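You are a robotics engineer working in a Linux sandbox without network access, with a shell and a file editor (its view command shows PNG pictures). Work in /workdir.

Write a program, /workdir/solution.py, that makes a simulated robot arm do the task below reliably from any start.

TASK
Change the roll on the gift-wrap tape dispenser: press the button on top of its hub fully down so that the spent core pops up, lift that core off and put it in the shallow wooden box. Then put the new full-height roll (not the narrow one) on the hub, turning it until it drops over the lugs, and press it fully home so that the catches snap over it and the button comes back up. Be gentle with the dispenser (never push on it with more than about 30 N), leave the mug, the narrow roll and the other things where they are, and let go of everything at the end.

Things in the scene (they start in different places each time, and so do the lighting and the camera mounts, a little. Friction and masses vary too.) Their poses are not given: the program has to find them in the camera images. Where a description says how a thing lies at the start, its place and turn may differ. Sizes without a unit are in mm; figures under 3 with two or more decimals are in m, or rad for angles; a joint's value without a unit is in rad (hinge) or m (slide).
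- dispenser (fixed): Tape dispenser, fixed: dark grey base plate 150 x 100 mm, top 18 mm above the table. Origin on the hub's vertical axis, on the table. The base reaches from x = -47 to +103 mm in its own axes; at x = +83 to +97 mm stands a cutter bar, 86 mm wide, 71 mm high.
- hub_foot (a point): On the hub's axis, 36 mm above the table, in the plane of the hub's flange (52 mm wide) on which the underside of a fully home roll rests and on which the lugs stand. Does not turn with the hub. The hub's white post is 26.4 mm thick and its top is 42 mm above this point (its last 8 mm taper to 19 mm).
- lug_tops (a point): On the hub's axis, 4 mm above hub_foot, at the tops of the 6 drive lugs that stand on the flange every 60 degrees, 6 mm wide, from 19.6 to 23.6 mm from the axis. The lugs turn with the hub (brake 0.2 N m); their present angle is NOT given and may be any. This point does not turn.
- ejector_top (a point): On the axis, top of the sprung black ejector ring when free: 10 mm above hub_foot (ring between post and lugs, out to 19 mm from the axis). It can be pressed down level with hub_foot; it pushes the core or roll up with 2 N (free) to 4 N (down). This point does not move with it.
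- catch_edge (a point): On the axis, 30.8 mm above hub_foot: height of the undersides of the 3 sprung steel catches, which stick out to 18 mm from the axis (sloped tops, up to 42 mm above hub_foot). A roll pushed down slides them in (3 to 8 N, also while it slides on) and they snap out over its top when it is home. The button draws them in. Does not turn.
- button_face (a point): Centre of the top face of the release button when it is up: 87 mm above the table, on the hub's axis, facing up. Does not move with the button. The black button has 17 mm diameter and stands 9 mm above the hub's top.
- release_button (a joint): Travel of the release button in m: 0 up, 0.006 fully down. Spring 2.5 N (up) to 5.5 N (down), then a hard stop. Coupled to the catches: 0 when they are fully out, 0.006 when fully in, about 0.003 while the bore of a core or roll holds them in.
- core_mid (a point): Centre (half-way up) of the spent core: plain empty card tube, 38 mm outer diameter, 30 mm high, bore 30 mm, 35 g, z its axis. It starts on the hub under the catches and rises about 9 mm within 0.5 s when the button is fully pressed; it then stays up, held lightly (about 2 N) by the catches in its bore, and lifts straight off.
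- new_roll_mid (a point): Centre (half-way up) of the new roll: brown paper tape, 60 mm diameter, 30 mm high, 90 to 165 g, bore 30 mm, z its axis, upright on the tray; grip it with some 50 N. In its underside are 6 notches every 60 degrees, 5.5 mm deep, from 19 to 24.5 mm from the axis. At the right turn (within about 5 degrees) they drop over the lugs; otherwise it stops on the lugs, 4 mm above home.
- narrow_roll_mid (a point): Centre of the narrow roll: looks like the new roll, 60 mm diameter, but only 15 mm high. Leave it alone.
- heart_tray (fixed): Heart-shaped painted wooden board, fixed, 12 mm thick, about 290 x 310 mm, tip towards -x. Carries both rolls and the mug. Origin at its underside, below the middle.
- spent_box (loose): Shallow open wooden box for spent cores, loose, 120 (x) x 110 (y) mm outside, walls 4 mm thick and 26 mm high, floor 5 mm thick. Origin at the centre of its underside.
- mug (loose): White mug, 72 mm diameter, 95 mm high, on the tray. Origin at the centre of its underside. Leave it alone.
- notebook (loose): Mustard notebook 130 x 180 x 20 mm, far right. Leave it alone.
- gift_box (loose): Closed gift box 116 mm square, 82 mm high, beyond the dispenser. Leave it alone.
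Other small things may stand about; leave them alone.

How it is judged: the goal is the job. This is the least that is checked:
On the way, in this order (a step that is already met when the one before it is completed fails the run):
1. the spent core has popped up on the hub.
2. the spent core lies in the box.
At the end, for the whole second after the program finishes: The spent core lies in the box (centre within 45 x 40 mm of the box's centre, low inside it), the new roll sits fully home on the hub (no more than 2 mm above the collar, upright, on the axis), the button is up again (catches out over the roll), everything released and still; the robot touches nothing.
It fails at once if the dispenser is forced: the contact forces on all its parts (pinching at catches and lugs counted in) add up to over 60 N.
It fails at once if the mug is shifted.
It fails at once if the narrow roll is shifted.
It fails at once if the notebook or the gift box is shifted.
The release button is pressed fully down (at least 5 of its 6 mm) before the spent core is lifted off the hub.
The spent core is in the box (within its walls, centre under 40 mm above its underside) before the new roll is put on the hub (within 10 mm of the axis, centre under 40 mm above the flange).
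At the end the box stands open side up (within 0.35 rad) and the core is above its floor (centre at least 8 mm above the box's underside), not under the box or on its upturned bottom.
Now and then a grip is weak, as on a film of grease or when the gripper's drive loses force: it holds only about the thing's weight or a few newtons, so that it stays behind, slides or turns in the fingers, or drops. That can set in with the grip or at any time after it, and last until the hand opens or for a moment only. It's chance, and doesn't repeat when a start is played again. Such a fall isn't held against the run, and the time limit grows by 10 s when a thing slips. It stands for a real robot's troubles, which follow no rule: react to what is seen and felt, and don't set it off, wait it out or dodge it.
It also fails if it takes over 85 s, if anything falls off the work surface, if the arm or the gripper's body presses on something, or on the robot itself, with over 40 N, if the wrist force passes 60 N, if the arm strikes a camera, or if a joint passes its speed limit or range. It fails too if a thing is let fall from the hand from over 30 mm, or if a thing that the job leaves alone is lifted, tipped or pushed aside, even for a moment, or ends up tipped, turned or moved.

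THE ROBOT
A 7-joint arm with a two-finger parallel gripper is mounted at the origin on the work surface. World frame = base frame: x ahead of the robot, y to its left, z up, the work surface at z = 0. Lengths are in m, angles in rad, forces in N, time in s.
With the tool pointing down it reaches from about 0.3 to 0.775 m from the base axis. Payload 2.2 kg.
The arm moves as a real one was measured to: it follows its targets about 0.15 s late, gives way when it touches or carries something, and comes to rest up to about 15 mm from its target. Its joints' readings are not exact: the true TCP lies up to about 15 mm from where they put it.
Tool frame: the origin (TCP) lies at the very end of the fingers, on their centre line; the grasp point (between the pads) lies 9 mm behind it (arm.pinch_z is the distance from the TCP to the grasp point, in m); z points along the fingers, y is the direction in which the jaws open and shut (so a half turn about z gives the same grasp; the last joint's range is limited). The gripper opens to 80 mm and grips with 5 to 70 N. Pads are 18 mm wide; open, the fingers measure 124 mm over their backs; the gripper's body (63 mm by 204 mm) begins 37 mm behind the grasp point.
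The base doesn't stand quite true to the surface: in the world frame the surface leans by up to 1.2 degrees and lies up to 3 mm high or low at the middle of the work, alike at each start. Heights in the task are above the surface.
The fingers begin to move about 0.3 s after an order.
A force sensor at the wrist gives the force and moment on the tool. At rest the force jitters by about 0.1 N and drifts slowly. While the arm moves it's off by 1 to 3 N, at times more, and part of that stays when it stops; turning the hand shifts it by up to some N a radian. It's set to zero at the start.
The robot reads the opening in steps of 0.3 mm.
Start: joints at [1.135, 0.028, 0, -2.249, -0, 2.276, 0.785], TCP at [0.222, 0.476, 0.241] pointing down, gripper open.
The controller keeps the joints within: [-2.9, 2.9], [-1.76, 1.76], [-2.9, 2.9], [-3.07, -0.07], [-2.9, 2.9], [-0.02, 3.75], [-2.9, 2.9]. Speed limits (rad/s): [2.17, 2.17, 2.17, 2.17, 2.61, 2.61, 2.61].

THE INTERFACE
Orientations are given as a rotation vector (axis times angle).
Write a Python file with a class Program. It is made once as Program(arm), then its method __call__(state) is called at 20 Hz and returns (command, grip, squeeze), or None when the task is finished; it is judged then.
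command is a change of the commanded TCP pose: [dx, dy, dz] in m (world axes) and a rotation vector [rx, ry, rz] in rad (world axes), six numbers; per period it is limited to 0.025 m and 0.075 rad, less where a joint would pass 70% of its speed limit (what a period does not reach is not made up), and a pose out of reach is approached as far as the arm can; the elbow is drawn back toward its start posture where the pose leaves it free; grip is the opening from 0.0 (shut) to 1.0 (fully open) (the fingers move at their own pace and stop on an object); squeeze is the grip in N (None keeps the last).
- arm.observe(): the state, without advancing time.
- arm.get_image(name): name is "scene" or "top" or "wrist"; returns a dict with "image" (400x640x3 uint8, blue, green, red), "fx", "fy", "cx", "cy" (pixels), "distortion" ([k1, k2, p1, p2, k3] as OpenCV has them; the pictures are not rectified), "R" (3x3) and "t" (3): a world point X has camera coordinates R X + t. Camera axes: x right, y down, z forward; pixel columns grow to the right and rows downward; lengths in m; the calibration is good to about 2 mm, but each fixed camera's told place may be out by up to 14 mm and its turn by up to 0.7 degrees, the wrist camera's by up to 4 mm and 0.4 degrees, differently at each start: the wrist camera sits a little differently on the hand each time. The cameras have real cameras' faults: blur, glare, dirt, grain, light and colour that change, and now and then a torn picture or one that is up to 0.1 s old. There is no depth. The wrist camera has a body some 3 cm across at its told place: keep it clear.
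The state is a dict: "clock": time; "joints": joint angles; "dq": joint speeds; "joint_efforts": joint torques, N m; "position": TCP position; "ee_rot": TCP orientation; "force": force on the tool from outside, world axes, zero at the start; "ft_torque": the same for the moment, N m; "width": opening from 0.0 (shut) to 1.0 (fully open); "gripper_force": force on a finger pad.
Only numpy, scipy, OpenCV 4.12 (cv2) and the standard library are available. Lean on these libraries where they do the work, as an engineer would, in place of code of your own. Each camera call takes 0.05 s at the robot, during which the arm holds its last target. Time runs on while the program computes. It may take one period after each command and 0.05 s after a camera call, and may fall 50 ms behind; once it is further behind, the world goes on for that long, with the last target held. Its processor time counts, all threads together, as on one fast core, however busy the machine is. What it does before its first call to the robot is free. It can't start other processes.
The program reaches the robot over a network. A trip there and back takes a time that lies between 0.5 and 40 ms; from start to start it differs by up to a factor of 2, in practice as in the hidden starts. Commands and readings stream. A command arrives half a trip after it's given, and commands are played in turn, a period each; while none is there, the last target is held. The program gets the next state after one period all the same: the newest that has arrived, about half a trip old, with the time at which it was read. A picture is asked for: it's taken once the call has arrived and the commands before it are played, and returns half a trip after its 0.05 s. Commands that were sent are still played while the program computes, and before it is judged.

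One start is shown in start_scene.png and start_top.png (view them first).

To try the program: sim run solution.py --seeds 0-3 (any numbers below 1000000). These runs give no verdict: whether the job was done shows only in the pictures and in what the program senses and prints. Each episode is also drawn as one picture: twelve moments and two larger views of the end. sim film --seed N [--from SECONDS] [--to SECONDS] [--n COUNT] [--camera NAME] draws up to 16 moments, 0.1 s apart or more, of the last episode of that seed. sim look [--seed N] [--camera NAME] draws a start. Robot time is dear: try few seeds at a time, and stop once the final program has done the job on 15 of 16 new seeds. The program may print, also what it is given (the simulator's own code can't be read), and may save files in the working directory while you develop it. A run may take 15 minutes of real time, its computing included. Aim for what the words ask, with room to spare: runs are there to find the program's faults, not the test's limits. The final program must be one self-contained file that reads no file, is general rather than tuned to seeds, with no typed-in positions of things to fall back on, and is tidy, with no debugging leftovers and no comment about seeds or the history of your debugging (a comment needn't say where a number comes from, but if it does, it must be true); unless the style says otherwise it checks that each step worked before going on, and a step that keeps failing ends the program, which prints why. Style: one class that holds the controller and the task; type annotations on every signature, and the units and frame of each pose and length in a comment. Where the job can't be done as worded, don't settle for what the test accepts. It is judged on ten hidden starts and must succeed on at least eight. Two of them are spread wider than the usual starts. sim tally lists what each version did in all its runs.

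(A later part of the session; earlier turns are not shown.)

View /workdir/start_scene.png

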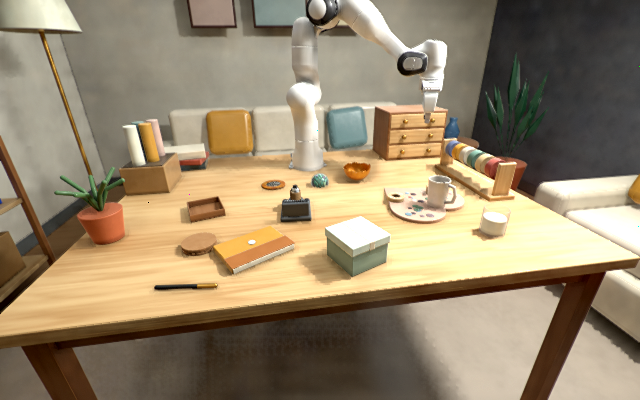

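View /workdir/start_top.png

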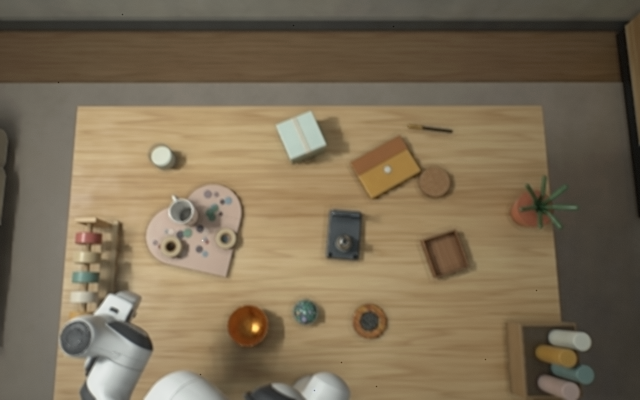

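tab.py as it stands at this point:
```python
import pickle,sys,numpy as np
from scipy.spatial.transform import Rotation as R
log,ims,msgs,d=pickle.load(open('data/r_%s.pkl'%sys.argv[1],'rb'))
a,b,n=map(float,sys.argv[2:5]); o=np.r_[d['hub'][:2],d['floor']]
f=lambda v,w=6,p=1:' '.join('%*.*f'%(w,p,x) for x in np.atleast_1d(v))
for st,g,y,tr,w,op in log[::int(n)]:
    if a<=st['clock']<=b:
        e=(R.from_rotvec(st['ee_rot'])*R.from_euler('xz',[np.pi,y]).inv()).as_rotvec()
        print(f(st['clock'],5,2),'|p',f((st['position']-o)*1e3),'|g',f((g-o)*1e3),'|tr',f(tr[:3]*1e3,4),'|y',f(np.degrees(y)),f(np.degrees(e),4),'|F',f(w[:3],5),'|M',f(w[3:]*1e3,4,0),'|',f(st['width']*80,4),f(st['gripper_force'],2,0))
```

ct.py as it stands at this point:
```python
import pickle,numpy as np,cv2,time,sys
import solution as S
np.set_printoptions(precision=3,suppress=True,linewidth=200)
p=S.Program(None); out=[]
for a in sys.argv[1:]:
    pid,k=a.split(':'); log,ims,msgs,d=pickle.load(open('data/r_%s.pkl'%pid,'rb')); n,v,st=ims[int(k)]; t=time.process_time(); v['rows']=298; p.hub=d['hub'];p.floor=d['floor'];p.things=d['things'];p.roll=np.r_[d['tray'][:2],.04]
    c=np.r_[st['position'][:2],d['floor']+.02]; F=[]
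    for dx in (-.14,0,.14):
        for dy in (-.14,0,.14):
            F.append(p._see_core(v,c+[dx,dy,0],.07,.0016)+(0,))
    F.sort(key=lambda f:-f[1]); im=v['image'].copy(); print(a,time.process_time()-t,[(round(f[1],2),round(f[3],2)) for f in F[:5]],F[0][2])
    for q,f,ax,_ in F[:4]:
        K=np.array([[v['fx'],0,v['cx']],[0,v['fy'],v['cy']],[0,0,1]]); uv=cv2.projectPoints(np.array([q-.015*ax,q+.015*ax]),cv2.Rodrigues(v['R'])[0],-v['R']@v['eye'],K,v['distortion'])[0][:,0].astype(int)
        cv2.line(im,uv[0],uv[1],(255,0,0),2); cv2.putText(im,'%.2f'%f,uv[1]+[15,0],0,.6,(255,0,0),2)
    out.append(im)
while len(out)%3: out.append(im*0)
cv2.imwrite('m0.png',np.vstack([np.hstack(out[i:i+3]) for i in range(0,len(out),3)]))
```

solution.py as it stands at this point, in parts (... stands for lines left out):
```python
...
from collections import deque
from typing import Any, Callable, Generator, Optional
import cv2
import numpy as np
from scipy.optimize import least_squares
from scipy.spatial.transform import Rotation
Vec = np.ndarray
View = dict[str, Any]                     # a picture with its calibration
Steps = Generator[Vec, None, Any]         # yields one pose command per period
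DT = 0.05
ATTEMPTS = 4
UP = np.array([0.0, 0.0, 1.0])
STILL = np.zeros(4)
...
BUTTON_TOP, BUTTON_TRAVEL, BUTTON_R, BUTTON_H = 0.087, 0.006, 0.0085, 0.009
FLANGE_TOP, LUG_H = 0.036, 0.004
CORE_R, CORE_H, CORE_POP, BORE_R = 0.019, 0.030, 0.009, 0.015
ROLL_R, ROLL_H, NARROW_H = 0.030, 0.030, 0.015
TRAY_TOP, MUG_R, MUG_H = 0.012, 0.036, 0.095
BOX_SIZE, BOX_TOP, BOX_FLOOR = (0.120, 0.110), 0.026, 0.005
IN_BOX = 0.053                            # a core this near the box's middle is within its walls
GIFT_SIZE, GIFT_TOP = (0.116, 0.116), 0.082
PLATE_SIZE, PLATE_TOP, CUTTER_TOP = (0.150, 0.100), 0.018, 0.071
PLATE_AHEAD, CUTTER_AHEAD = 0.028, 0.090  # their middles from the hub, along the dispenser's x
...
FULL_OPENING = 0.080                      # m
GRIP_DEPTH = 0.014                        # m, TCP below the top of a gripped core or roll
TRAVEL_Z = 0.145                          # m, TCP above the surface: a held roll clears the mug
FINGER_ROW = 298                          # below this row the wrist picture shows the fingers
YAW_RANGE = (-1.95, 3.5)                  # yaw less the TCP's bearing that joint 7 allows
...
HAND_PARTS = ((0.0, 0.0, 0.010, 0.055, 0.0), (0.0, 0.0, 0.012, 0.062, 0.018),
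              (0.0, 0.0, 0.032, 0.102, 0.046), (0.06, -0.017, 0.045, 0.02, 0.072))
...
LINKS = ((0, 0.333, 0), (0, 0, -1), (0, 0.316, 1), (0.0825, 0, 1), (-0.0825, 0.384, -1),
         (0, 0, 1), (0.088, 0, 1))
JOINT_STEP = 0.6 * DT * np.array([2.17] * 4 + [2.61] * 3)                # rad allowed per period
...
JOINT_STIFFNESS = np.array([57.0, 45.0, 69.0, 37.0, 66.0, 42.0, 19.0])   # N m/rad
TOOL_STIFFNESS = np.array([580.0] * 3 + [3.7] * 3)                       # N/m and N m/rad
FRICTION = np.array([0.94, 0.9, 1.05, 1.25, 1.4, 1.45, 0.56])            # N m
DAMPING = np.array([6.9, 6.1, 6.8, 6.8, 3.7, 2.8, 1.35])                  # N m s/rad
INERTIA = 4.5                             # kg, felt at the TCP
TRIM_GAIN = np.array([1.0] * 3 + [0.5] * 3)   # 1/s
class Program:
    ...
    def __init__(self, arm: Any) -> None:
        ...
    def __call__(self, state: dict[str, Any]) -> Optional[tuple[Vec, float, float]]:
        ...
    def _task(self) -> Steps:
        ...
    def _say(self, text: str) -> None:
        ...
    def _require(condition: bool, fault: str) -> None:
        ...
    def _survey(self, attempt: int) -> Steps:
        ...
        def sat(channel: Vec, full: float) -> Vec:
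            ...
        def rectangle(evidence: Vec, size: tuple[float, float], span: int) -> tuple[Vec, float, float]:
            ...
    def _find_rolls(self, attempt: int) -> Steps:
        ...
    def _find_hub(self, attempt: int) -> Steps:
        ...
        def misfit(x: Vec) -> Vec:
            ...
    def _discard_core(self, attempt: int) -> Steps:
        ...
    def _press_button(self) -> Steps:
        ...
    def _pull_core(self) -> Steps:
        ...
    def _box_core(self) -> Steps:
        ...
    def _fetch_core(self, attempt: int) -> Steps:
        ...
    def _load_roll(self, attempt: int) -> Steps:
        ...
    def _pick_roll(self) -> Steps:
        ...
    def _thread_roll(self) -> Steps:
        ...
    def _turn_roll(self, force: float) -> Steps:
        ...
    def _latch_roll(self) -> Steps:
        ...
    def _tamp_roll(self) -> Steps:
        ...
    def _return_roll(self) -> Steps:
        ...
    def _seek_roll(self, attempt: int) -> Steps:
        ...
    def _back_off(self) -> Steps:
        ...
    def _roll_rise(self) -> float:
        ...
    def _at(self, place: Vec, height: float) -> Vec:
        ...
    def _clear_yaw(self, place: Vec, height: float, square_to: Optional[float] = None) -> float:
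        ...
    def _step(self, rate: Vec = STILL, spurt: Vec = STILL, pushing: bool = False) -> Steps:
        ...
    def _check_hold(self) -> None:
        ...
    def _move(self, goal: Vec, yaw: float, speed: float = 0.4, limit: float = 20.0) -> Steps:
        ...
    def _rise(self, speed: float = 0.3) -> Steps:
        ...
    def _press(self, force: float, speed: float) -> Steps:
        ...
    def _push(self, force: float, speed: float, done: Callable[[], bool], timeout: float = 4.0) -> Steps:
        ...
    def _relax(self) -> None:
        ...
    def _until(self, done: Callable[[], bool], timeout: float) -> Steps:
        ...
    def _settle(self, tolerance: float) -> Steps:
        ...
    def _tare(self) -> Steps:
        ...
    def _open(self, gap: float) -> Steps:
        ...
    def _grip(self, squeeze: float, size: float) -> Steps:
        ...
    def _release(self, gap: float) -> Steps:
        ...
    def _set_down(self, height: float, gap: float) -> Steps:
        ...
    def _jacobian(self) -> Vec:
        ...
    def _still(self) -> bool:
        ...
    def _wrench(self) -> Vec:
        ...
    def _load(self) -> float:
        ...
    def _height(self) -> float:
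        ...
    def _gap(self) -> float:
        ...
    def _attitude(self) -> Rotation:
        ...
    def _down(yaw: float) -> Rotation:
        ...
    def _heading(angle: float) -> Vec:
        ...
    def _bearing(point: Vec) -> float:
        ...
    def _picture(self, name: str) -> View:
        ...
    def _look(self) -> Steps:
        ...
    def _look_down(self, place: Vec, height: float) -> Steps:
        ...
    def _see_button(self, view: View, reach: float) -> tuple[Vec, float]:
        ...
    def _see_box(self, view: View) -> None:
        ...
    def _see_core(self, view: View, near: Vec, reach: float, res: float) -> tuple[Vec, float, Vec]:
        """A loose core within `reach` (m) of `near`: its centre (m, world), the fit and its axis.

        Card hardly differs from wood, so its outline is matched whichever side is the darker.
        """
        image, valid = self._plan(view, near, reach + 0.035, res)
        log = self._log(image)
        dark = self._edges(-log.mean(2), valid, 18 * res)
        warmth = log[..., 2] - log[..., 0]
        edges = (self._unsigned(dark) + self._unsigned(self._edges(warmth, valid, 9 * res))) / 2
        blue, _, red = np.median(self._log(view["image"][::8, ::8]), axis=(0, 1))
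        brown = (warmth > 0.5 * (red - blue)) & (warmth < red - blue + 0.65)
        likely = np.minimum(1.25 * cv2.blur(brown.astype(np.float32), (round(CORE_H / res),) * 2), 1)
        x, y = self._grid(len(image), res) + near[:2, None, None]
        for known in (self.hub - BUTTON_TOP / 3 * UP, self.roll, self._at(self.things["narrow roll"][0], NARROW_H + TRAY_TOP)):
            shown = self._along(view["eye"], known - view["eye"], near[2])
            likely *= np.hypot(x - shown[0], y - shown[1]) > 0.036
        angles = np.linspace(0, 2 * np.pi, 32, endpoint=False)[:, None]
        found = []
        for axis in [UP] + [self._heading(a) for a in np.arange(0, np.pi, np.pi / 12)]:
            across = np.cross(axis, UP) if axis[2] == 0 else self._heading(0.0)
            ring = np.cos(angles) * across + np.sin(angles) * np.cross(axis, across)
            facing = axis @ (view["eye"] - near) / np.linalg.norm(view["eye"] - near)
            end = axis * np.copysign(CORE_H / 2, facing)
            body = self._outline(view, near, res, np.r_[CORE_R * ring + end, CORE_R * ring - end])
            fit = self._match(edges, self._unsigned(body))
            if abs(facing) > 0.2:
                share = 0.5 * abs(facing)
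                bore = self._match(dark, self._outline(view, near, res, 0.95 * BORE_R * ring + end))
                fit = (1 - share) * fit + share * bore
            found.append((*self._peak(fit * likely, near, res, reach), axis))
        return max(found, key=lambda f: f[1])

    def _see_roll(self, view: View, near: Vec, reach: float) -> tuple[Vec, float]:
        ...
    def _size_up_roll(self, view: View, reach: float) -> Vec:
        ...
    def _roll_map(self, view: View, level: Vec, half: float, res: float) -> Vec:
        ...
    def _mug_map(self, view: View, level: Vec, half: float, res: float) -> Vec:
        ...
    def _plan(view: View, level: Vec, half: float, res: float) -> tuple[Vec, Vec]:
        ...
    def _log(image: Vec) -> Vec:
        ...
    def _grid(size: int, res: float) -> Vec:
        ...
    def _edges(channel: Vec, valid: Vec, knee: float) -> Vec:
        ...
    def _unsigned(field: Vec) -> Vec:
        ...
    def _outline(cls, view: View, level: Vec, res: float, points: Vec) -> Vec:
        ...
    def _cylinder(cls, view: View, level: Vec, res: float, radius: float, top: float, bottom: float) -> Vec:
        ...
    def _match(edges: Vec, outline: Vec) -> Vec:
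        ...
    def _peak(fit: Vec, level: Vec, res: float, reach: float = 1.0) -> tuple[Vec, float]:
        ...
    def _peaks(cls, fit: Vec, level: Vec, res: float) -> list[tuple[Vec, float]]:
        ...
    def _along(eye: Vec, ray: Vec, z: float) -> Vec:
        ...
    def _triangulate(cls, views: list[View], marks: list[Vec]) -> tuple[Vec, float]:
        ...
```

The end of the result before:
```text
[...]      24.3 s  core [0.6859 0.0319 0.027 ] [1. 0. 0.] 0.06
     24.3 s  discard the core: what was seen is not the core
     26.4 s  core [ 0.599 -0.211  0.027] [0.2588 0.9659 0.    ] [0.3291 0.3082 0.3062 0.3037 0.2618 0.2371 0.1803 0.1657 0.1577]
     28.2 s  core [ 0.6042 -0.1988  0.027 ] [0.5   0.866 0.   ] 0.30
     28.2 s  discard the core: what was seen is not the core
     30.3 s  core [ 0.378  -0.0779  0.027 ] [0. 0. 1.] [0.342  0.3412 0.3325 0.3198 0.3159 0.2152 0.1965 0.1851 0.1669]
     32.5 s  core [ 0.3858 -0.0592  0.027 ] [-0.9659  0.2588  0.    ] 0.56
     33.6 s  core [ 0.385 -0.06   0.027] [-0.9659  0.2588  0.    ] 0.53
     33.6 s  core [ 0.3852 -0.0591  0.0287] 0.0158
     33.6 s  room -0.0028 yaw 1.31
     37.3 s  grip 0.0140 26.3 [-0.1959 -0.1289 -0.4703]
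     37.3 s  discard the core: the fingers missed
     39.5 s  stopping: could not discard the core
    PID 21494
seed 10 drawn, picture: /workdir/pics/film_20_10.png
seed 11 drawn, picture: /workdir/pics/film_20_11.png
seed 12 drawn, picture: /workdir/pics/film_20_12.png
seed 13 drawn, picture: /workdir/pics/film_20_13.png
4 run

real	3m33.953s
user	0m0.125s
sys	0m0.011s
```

```bash
cd /workdir; python3 -c "
import pickle,cv2,numpy as np
cv2.imwrite('m0.png',np.vstack([np.hstack([cv2.resize(v['image'],(480,300)) for n,v,s in pickle.load(open('data/r_%d.pkl'%p,'rb'))[1][a:a+4]]) for p,a in ((21492,6),(21493,6),(21495,6),(21494,6),(21494,9))]))"; python3 tab.py 21492 27 29 2;python3 tab.py 21494 35.5 37.5 2
```

View /workdir/m0.png

```text
27.06 |p  -37.9 -117.9   40.5 |g  -37.2 -118.1   26.4 |tr  0.4  0.7  2.4 |y   15.0 -0.0 -0.0 -0.2 |F   0.2  -0.6   1.0 |M   20   13    1 | 60.1  0
27.16 |p  -37.9 -117.9   34.0 |g  -37.2 -118.1   20.5 |tr  0.4  0.6  2.3 |y   15.0 -0.0 -0.1 -0.2 |F   0.3   0.1   0.7 |M   18   14    5 | 60.1  0
27.26 |p  -37.7 -118.0   26.9 |g  -37.2 -118.1   16.3 |tr  0.5  0.6  2.2 |y   15.0 -0.0 -0.1 -0.2 |F   0.3   0.0  -0.4 |M   19    0   11 | 60.1  0
27.36 |p  -37.4 -118.1   20.6 |g  -37.2 -118.1   14.3 |tr  0.5  0.6  2.2 |y   15.0 -0.0 -0.1 -0.2 |F   0.5  -0.1  -0.4 |M   32    2   14 | 60.1  0
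27.46 |p  -37.1 -118.2   16.3 |g  -37.2 -118.1   14.0 |tr  0.5  0.6  2.2 |y   15.0  0.0 -0.1 -0.3 |F   0.2   0.5   0.0 |M   29    2    1 | 60.1  0
27.56 |p  -37.0 -118.1   14.3 |g  -37.2 -118.1   14.0 |tr  0.5  0.6  2.2 |y   15.0  0.1 -0.1 -0.3 |F   0.3   0.0   0.1 |M   13    4    4 | 60.1  0
27.66 |p  -37.0 -118.0   14.0 |g  -37.2 -118.1   14.0 |tr  0.5  0.6  2.2 |y   15.0  0.1 -0.1 -0.3 |F   0.1  -0.1   0.2 |M   23   11   13 | 60.1  0
27.76 |p  -36.8 -117.9   14.1 |g  -37.2 -118.1   14.0 |tr  0.5  0.6  2.2 |y   15.0  0.1 -0.1 -0.3 |F   0.1   0.0   0.1 |M    7   -2   -2 | 60.1  0
27.86 |p  -36.6 -117.8   14.1 |g  -37.2 -118.1   14.0 |tr  0.4  0.6  2.2 |y   15.0  0.1 -0.1 -0.3 |F   0.1   0.1  -0.0 |M  -22  -20    7 | 60.1  0
27.96 |p  -36.6 -117.6   14.1 |g  -37.2 -118.1   14.0 |tr  0.3  0.5  2.2 |y   15.0  0.1 -0.1 -0.3 |F   0.0  -0.0   0.0 |M    2    2    7 | 60.1  0
28.06 |p  -36.5 -117.5   14.1 |g  -37.2 -118.1   14.0 |tr  0.3  0.5  2.2 |y   15.0  0.2 -0.1 -0.2 |F   0.1  -0.0   0.1 |M    3  -18   12 | 58.8  0
28.16 |p  -36.5 -117.4   14.1 |g  -37.2 -118.1   14.0 |tr  0.2  0.4  2.2 |y   15.0  0.1 -0.1 -0.2 |F  -0.0  -0.1   0.2 |M   -9   13   -1 | 50.9  0
28.26 |p  -36.5 -117.4   14.1 |g  -37.2 -118.1   14.0 |tr  0.1  0.4  2.2 |y   15.0  0.1 -0.1 -0.0 |F   0.1  -0.0   0.2 |M    4  -15   -4 | 41.0  0
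28.36 |p  -36.5 -117.5   14.1 |g  -37.2 -118.1   14.0 |tr  0.1  0.3  2.2 |y   15.0  0.0 -0.1  0.1 |F   0.1   0.0   0.2 |M   27    2    2 | 36.6 30
28.46 |p  -36.5 -117.5   14.1 |g  -37.2 -118.1   14.0 |tr -0.0  0.2  2.2 |y   15.0 -0.0 -0.0  0.3 |F   0.2   0.3   0.4 |M   35  -28  -22 | 36.6 30
28.56 |p  -36.6 -117.6   14.1 |g  -37.2 -118.1   14.0 |tr -0.1  0.2  2.2 |y   15.0 -0.1 -0.0  0.4 |F   0.1   0.3   0.1 |M   32   -8   -4 | 37.5  2
28.66 |p  -36.7 -117.9   14.1 |g  -36.6 -117.7   14.1 |tr -0.1  0.2  2.2 |y   15.0 -0.1 -0.0  0.4 |F   0.0   0.3   0.0 |M   29  -24    3 | 37.5  1
28.76 |p  -36.7 -118.0   14.1 |g  -36.6 -117.7   14.1 |tr -0.1  0.2  2.2 |y   15.0 -0.1 -0.0  0.3 |F  -0.1   0.1   0.1 |M   26   -8   16 | 37.5  1
28.86 |p  -36.7 -118.0   14.1 |g  -36.6 -117.7   14.1 |tr -0.0  0.2  2.2 |y   15.0 -0.0 -0.0  0.3 |F  -0.2   0.1   0.0 |M   12   10  -20 | 37.5  1
28.96 |p  -36.6 -118.0   14.1 |g  -36.6 -117.7   14.1 |tr -0.0  0.3  2.2 |y   15.0 -0.0 -0.1  0.3 |F  -0.0   0.1  -0.0 |M    7  -21   -9 | 38.5  0
35.52 |p  -66.0  -68.5   47.8 |g  -67.1  -67.3   38.4 |tr  0.8  0.9  1.8 |y   75.0  0.2  0.3  0.0 |F  -0.2  -0.2   0.6 |M  -10   19   -8 | 60.1  0
35.62 |p  -66.3  -67.7   44.9 |g  -67.1  -67.3   31.6 |tr  0.7  1.0  1.7 |y   75.0  0.1  0.3  0.2 |F  -0.1  -0.3   0.6 |M    7   -1   -2 | 60.1  0
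35.73 |p  -66.9  -66.6   39.6 |g  -67.1  -67.3   25.0 |tr  0.7  0.9  1.6 |y   75.0  0.1  0.2  0.2 |F  -0.4  -0.1   0.5 |M   32   10    6 | 60.1  0
35.83 |p  -67.2  -66.1   32.8 |g  -67.1  -67.3   19.9 |tr  0.7  0.8  1.5 |y   75.0  0.1  0.2  0.3 |F  -0.0   0.3   0.2 |M   13   13   -9 | 60.1  0
35.92 |p  -67.1  -66.3   25.8 |g  -67.1  -67.3   16.9 |tr  0.7  0.7  1.4 |y   75.0  0.1  0.2  0.3 |F  -0.4  -0.2  -0.6 |M   18    2  -18 | 60.1  0
36.02 |p  -66.9  -66.6   20.0 |g  -67.1  -67.3   15.8 |tr  0.6  0.6  1.4 |y   75.0  0.1  0.2  0.2 |F   0.2  -0.0  -1.2 |M    8   16  -12 | 60.1  0
36.12 |p  -66.7  -66.8   16.3 |g  -67.1  -67.3   15.8 |tr  0.6  0.5  1.4 |y   75.0  0.1  0.2  0.2 |F   0.3   0.1  -0.3 |M   10   11   -9 | 60.1  0
36.23 |p  -66.8  -66.9   14.8 |g  -67.1  -67.3   15.8 |tr  0.6  0.5  1.5 |y   75.0  0.1  0.2  0.2 |F   0.1  -0.1  -0.3 |M   26   -3    0 | 60.1  0
36.33 |p  -66.7  -66.9   14.8 |g  -67.1  -67.3   15.8 |tr  0.5  0.5  1.6 |y   75.0  0.1  0.2  0.2 |F  -0.0   0.1  -0.1 |M    7   26   -8 | 60.1  0
36.42 |p  -66.7  -67.0   14.8 |g  -67.1  -67.3   15.8 |tr  0.5  0.4  1.6 |y   75.0  0.1  0.2  0.2 |F   0.1  -0.0  -0.1 |M   12    0    0 | 60.1  0
36.52 |p  -66.6  -67.1   14.9 |g  -67.1  -67.3   15.8 |tr  0.4  0.4  1.6 |y   75.0  0.1  0.2  0.2 |F   0.1  -0.0  -0.3 |M   25   -8    1 | 60.1  0
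36.62 |p  -66.6  -67.1   14.9 |g  -67.1  -67.3   15.8 |tr  0.4  0.4  1.6 |y   75.0  0.0  0.2  0.2 |F   0.1  -0.1  -0.2 |M   -4   -7   15 | 60.1  0
36.73 |p  -66.5  -67.2   14.9 |g  -67.1  -67.3   15.8 |tr  0.3  0.3  1.6 |y   75.0  0.0  0.2  0.2 |F  -0.1  -0.2  -0.2 |M   -1   -1   -9 | 59.2  0
36.83 |p  -66.5  -67.3   14.9 |g  -67.1  -67.3   15.8 |tr  0.3  0.3  1.6 |y   75.0  0.0  0.1  0.2 |F  -0.0  -0.1  -0.1 |M   21    7    8 | 51.5  0
36.92 |p  -66.5  -67.4   14.9 |g  -67.1  -67.3   15.8 |tr  0.2  0.3  1.6 |y   75.0 -0.0  0.1  0.2 |F   0.0  -0.0  -0.3 |M    9   -5  -16 | 42.0  0
37.02 |p  -66.4  -67.4   14.9 |g  -67.1  -67.3   15.8 |tr  0.1  0.3  1.6 |y   75.0 -0.0  0.1  0.2 |F  -0.0   0.0  -0.2 |M   16   -3   -6 | 32.1  0
37.12 |p  -66.4  -67.5   15.0 |g  -67.1  -67.3   15.8 |tr  0.1  0.4  1.6 |y   75.0 -0.0  0.1  0.2 |F   0.0  -0.1  -0.1 |M   28  -33   -4 | 22.3 11
37.23 |p  -66.5  -67.5   14.9 |g  -67.1  -67.3   15.8 |tr -0.0  0.4  1.6 |y   75.0 -0.0  0.1  0.2 |F  -0.1  -0.1  -0.5 |M   10   -8  -24 | 14.3 27
37.33 |p  -66.8  -67.5   14.8 |g  -66.8  -67.5   14.7 |tr -0.0  0.4  1.6 |y   75.0 -0.0  0.1  0.2 |F  -0.2  -0.1  -0.5 |M    8   -2   -3 | 14.0 26
37.42 |p  -67.2  -67.5   14.7 |g  -66.8  -67.5   14.5 |tr  0.0  0.4  1.6 |y   75.0 -0.0  0.1  0.2 |F  -0.2  -0.2  -0.5 |M    2    9   -9 | 14.0 26
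```

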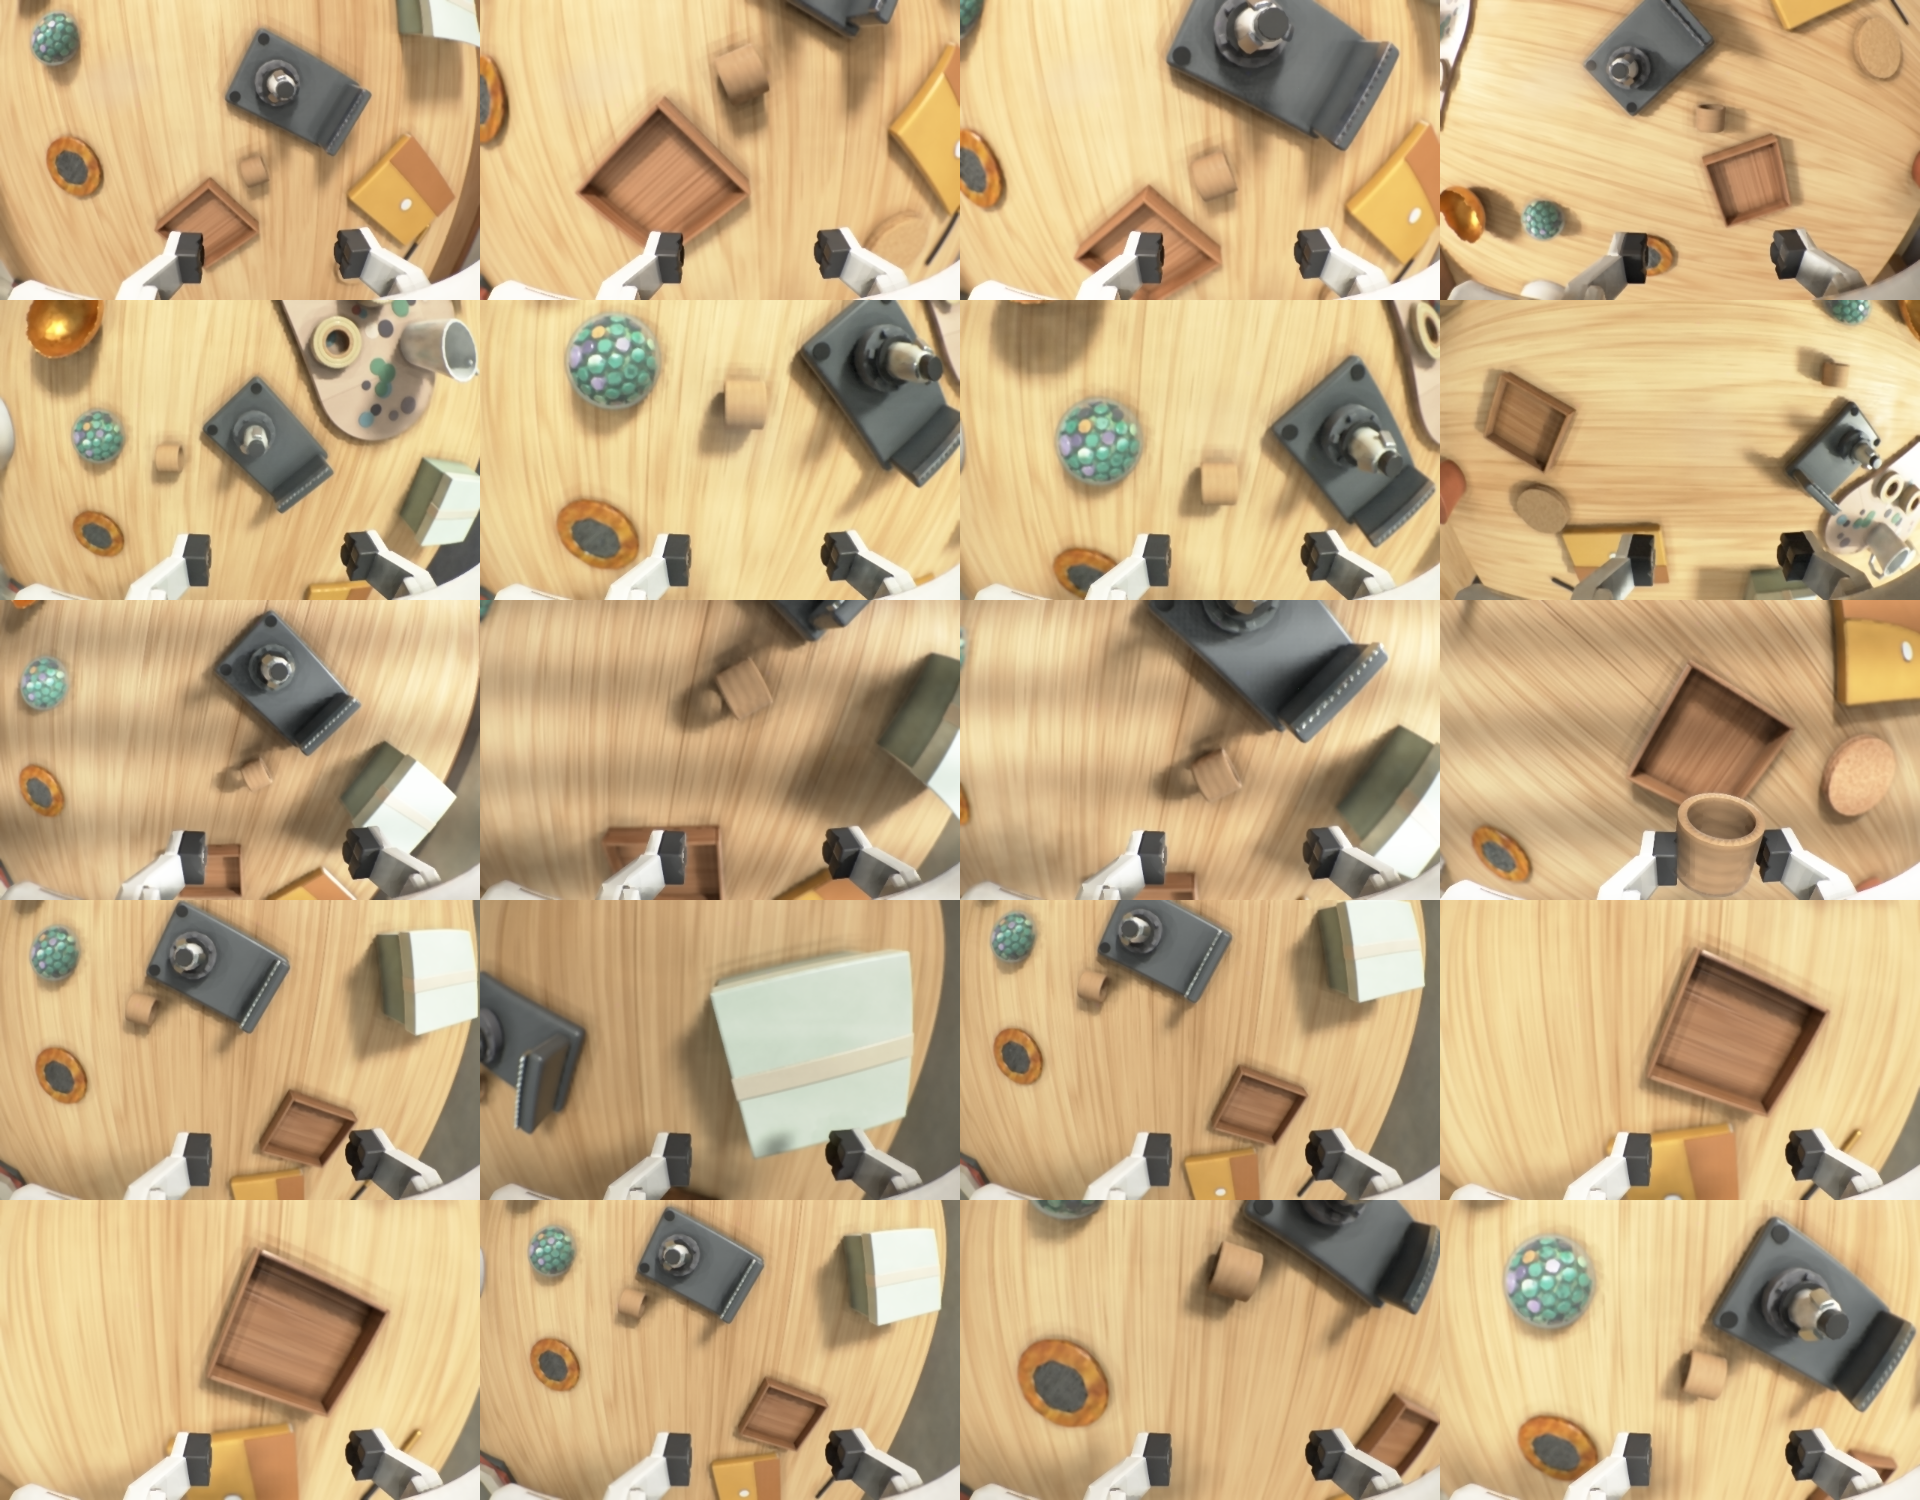

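```bash
cd /workdir; python3 - <<'E'
s=open('solution.py').read()
def rep(a,b):
    global s
    assert s.count(a)==1,(a,s.count(a)); s=s.replace(a,b)
rep('''            fit = self._match(edges, self._unsigned(body))
''','''            # The geometric mean over the outline's sides keeps a mere corner from passing.
            side = np.floor((np.arctan2(body[1], body[0]) - self._bearing(across)) / (np.pi / 2) + 0.5) % 4
            sides = [self._unsigned(body) * (side == k) for k in range(4)]
            fit = np.prod([np.maximum(self._match(edges, part / np.hypot(*part).sum()), 0.03)
                           for part in sides], axis=0) ** 0.25
''')
open('sol2.py','w').write(s)
s=open('ct.py').read()
s=s.replace("F.append(p._see_core(v,c+[dx,dy,0],.07,.0016)+(0,))","q,f,ax=p._see_core(v,c+[dx,dy,0],.07,.0016); F.append(p2._see_core(v,q,.012,.0009)+(f,))").replace("p=S.Program(None);","import sol2; p=S.Program(None);p2=sol2.Program(None); ").replace("    c=np.r_","    p2.__dict__=p.__dict__\n    c=np.r_")
open('ct.py','w').write(s)
E
python3 ct.py 21492:6 21492:9 21493:6 21493:9 21495:6 21494:6 21494:8 21494:10 16610:-3 16603:-3 16606:-3 16610:3
```

View /workdir/m0.png

```text
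21492:6 4.89119388 [(0.36, 0.31), (0.31, 0.36), (0.22, 0.25), (0.22, 0.15), (0.21, 0.28)] [-0.259  0.966  0.   ]
21492:9 4.624843450999999 [(0.46, 0.41), (0.23, 0.28), (0.23, 0.22), (0.22, 0.28), (0.22, 0.18)] [0.966 0.259 0.   ]
21493:6 4.661713429000002 [(0.39, 0.4), (0.34, 0.39), (0.22, 0.25), (0.21, 0.23), (0.19, 0.19)] [0.966 0.259 0.   ]
21493:9 4.6963259379999975 [(0.58, 0.55), (0.36, 0.34), (0.27, 0.26), (0.25, 0.31), (0.19, 0.24)] [1. 0. 0.]
21495:6 4.613514546999998 [(0.31, 0.32), (0.3, 0.28), (0.26, 0.25), (0.21, 0.16), (0.16, 0.17)] [-0.866  0.5    0.   ]
21494:6 4.5960498439999995 [(0.29, 0.31), (0.28, 0.32), (0.26, 0.3), (0.25, 0.31), (0.21, 0.23)] [0. 0. 1.]
21494:8 4.647301119999998 [(0.31, 0.31), (0.31, 0.32), (0.29, 0.34), (0.25, 0.31), (0.22, 0.28)] [0. 0. 1.]
21494:10 4.541829387 [(0.31, 0.33), (0.31, 0.34), (0.29, 0.3), (0.29, 0.34), (0.24, 0.31)] [0. 0. 1.]
16610:-3 4.686781058000001 [(0.49, 0.46), (0.32, 0.31), (0.25, 0.23), (0.24, 0.25), (0.22, 0.25)] [0.966 0.259 0.   ]
16603:-3 4.891918806 [(0.69, 0.62), (0.2, 0.22), (0.2, 0.22), (0.2, 0.2), (0.19, 0.19)] [0. 0. 1.]
16606:-3 4.940603138 [(0.81, 0.65), (0.29, 0.19), (0.26, 0.32), (0.25, 0.32), (0.18, 0.21)] [0. 0. 1.]
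16610:3 4.891649211000001 [(0.25, 0.2), (0.23, 0.21), (0.22, 0.26), (0.22, 0.24), (0.2, 0.23)] [0. 1. 0.]
```

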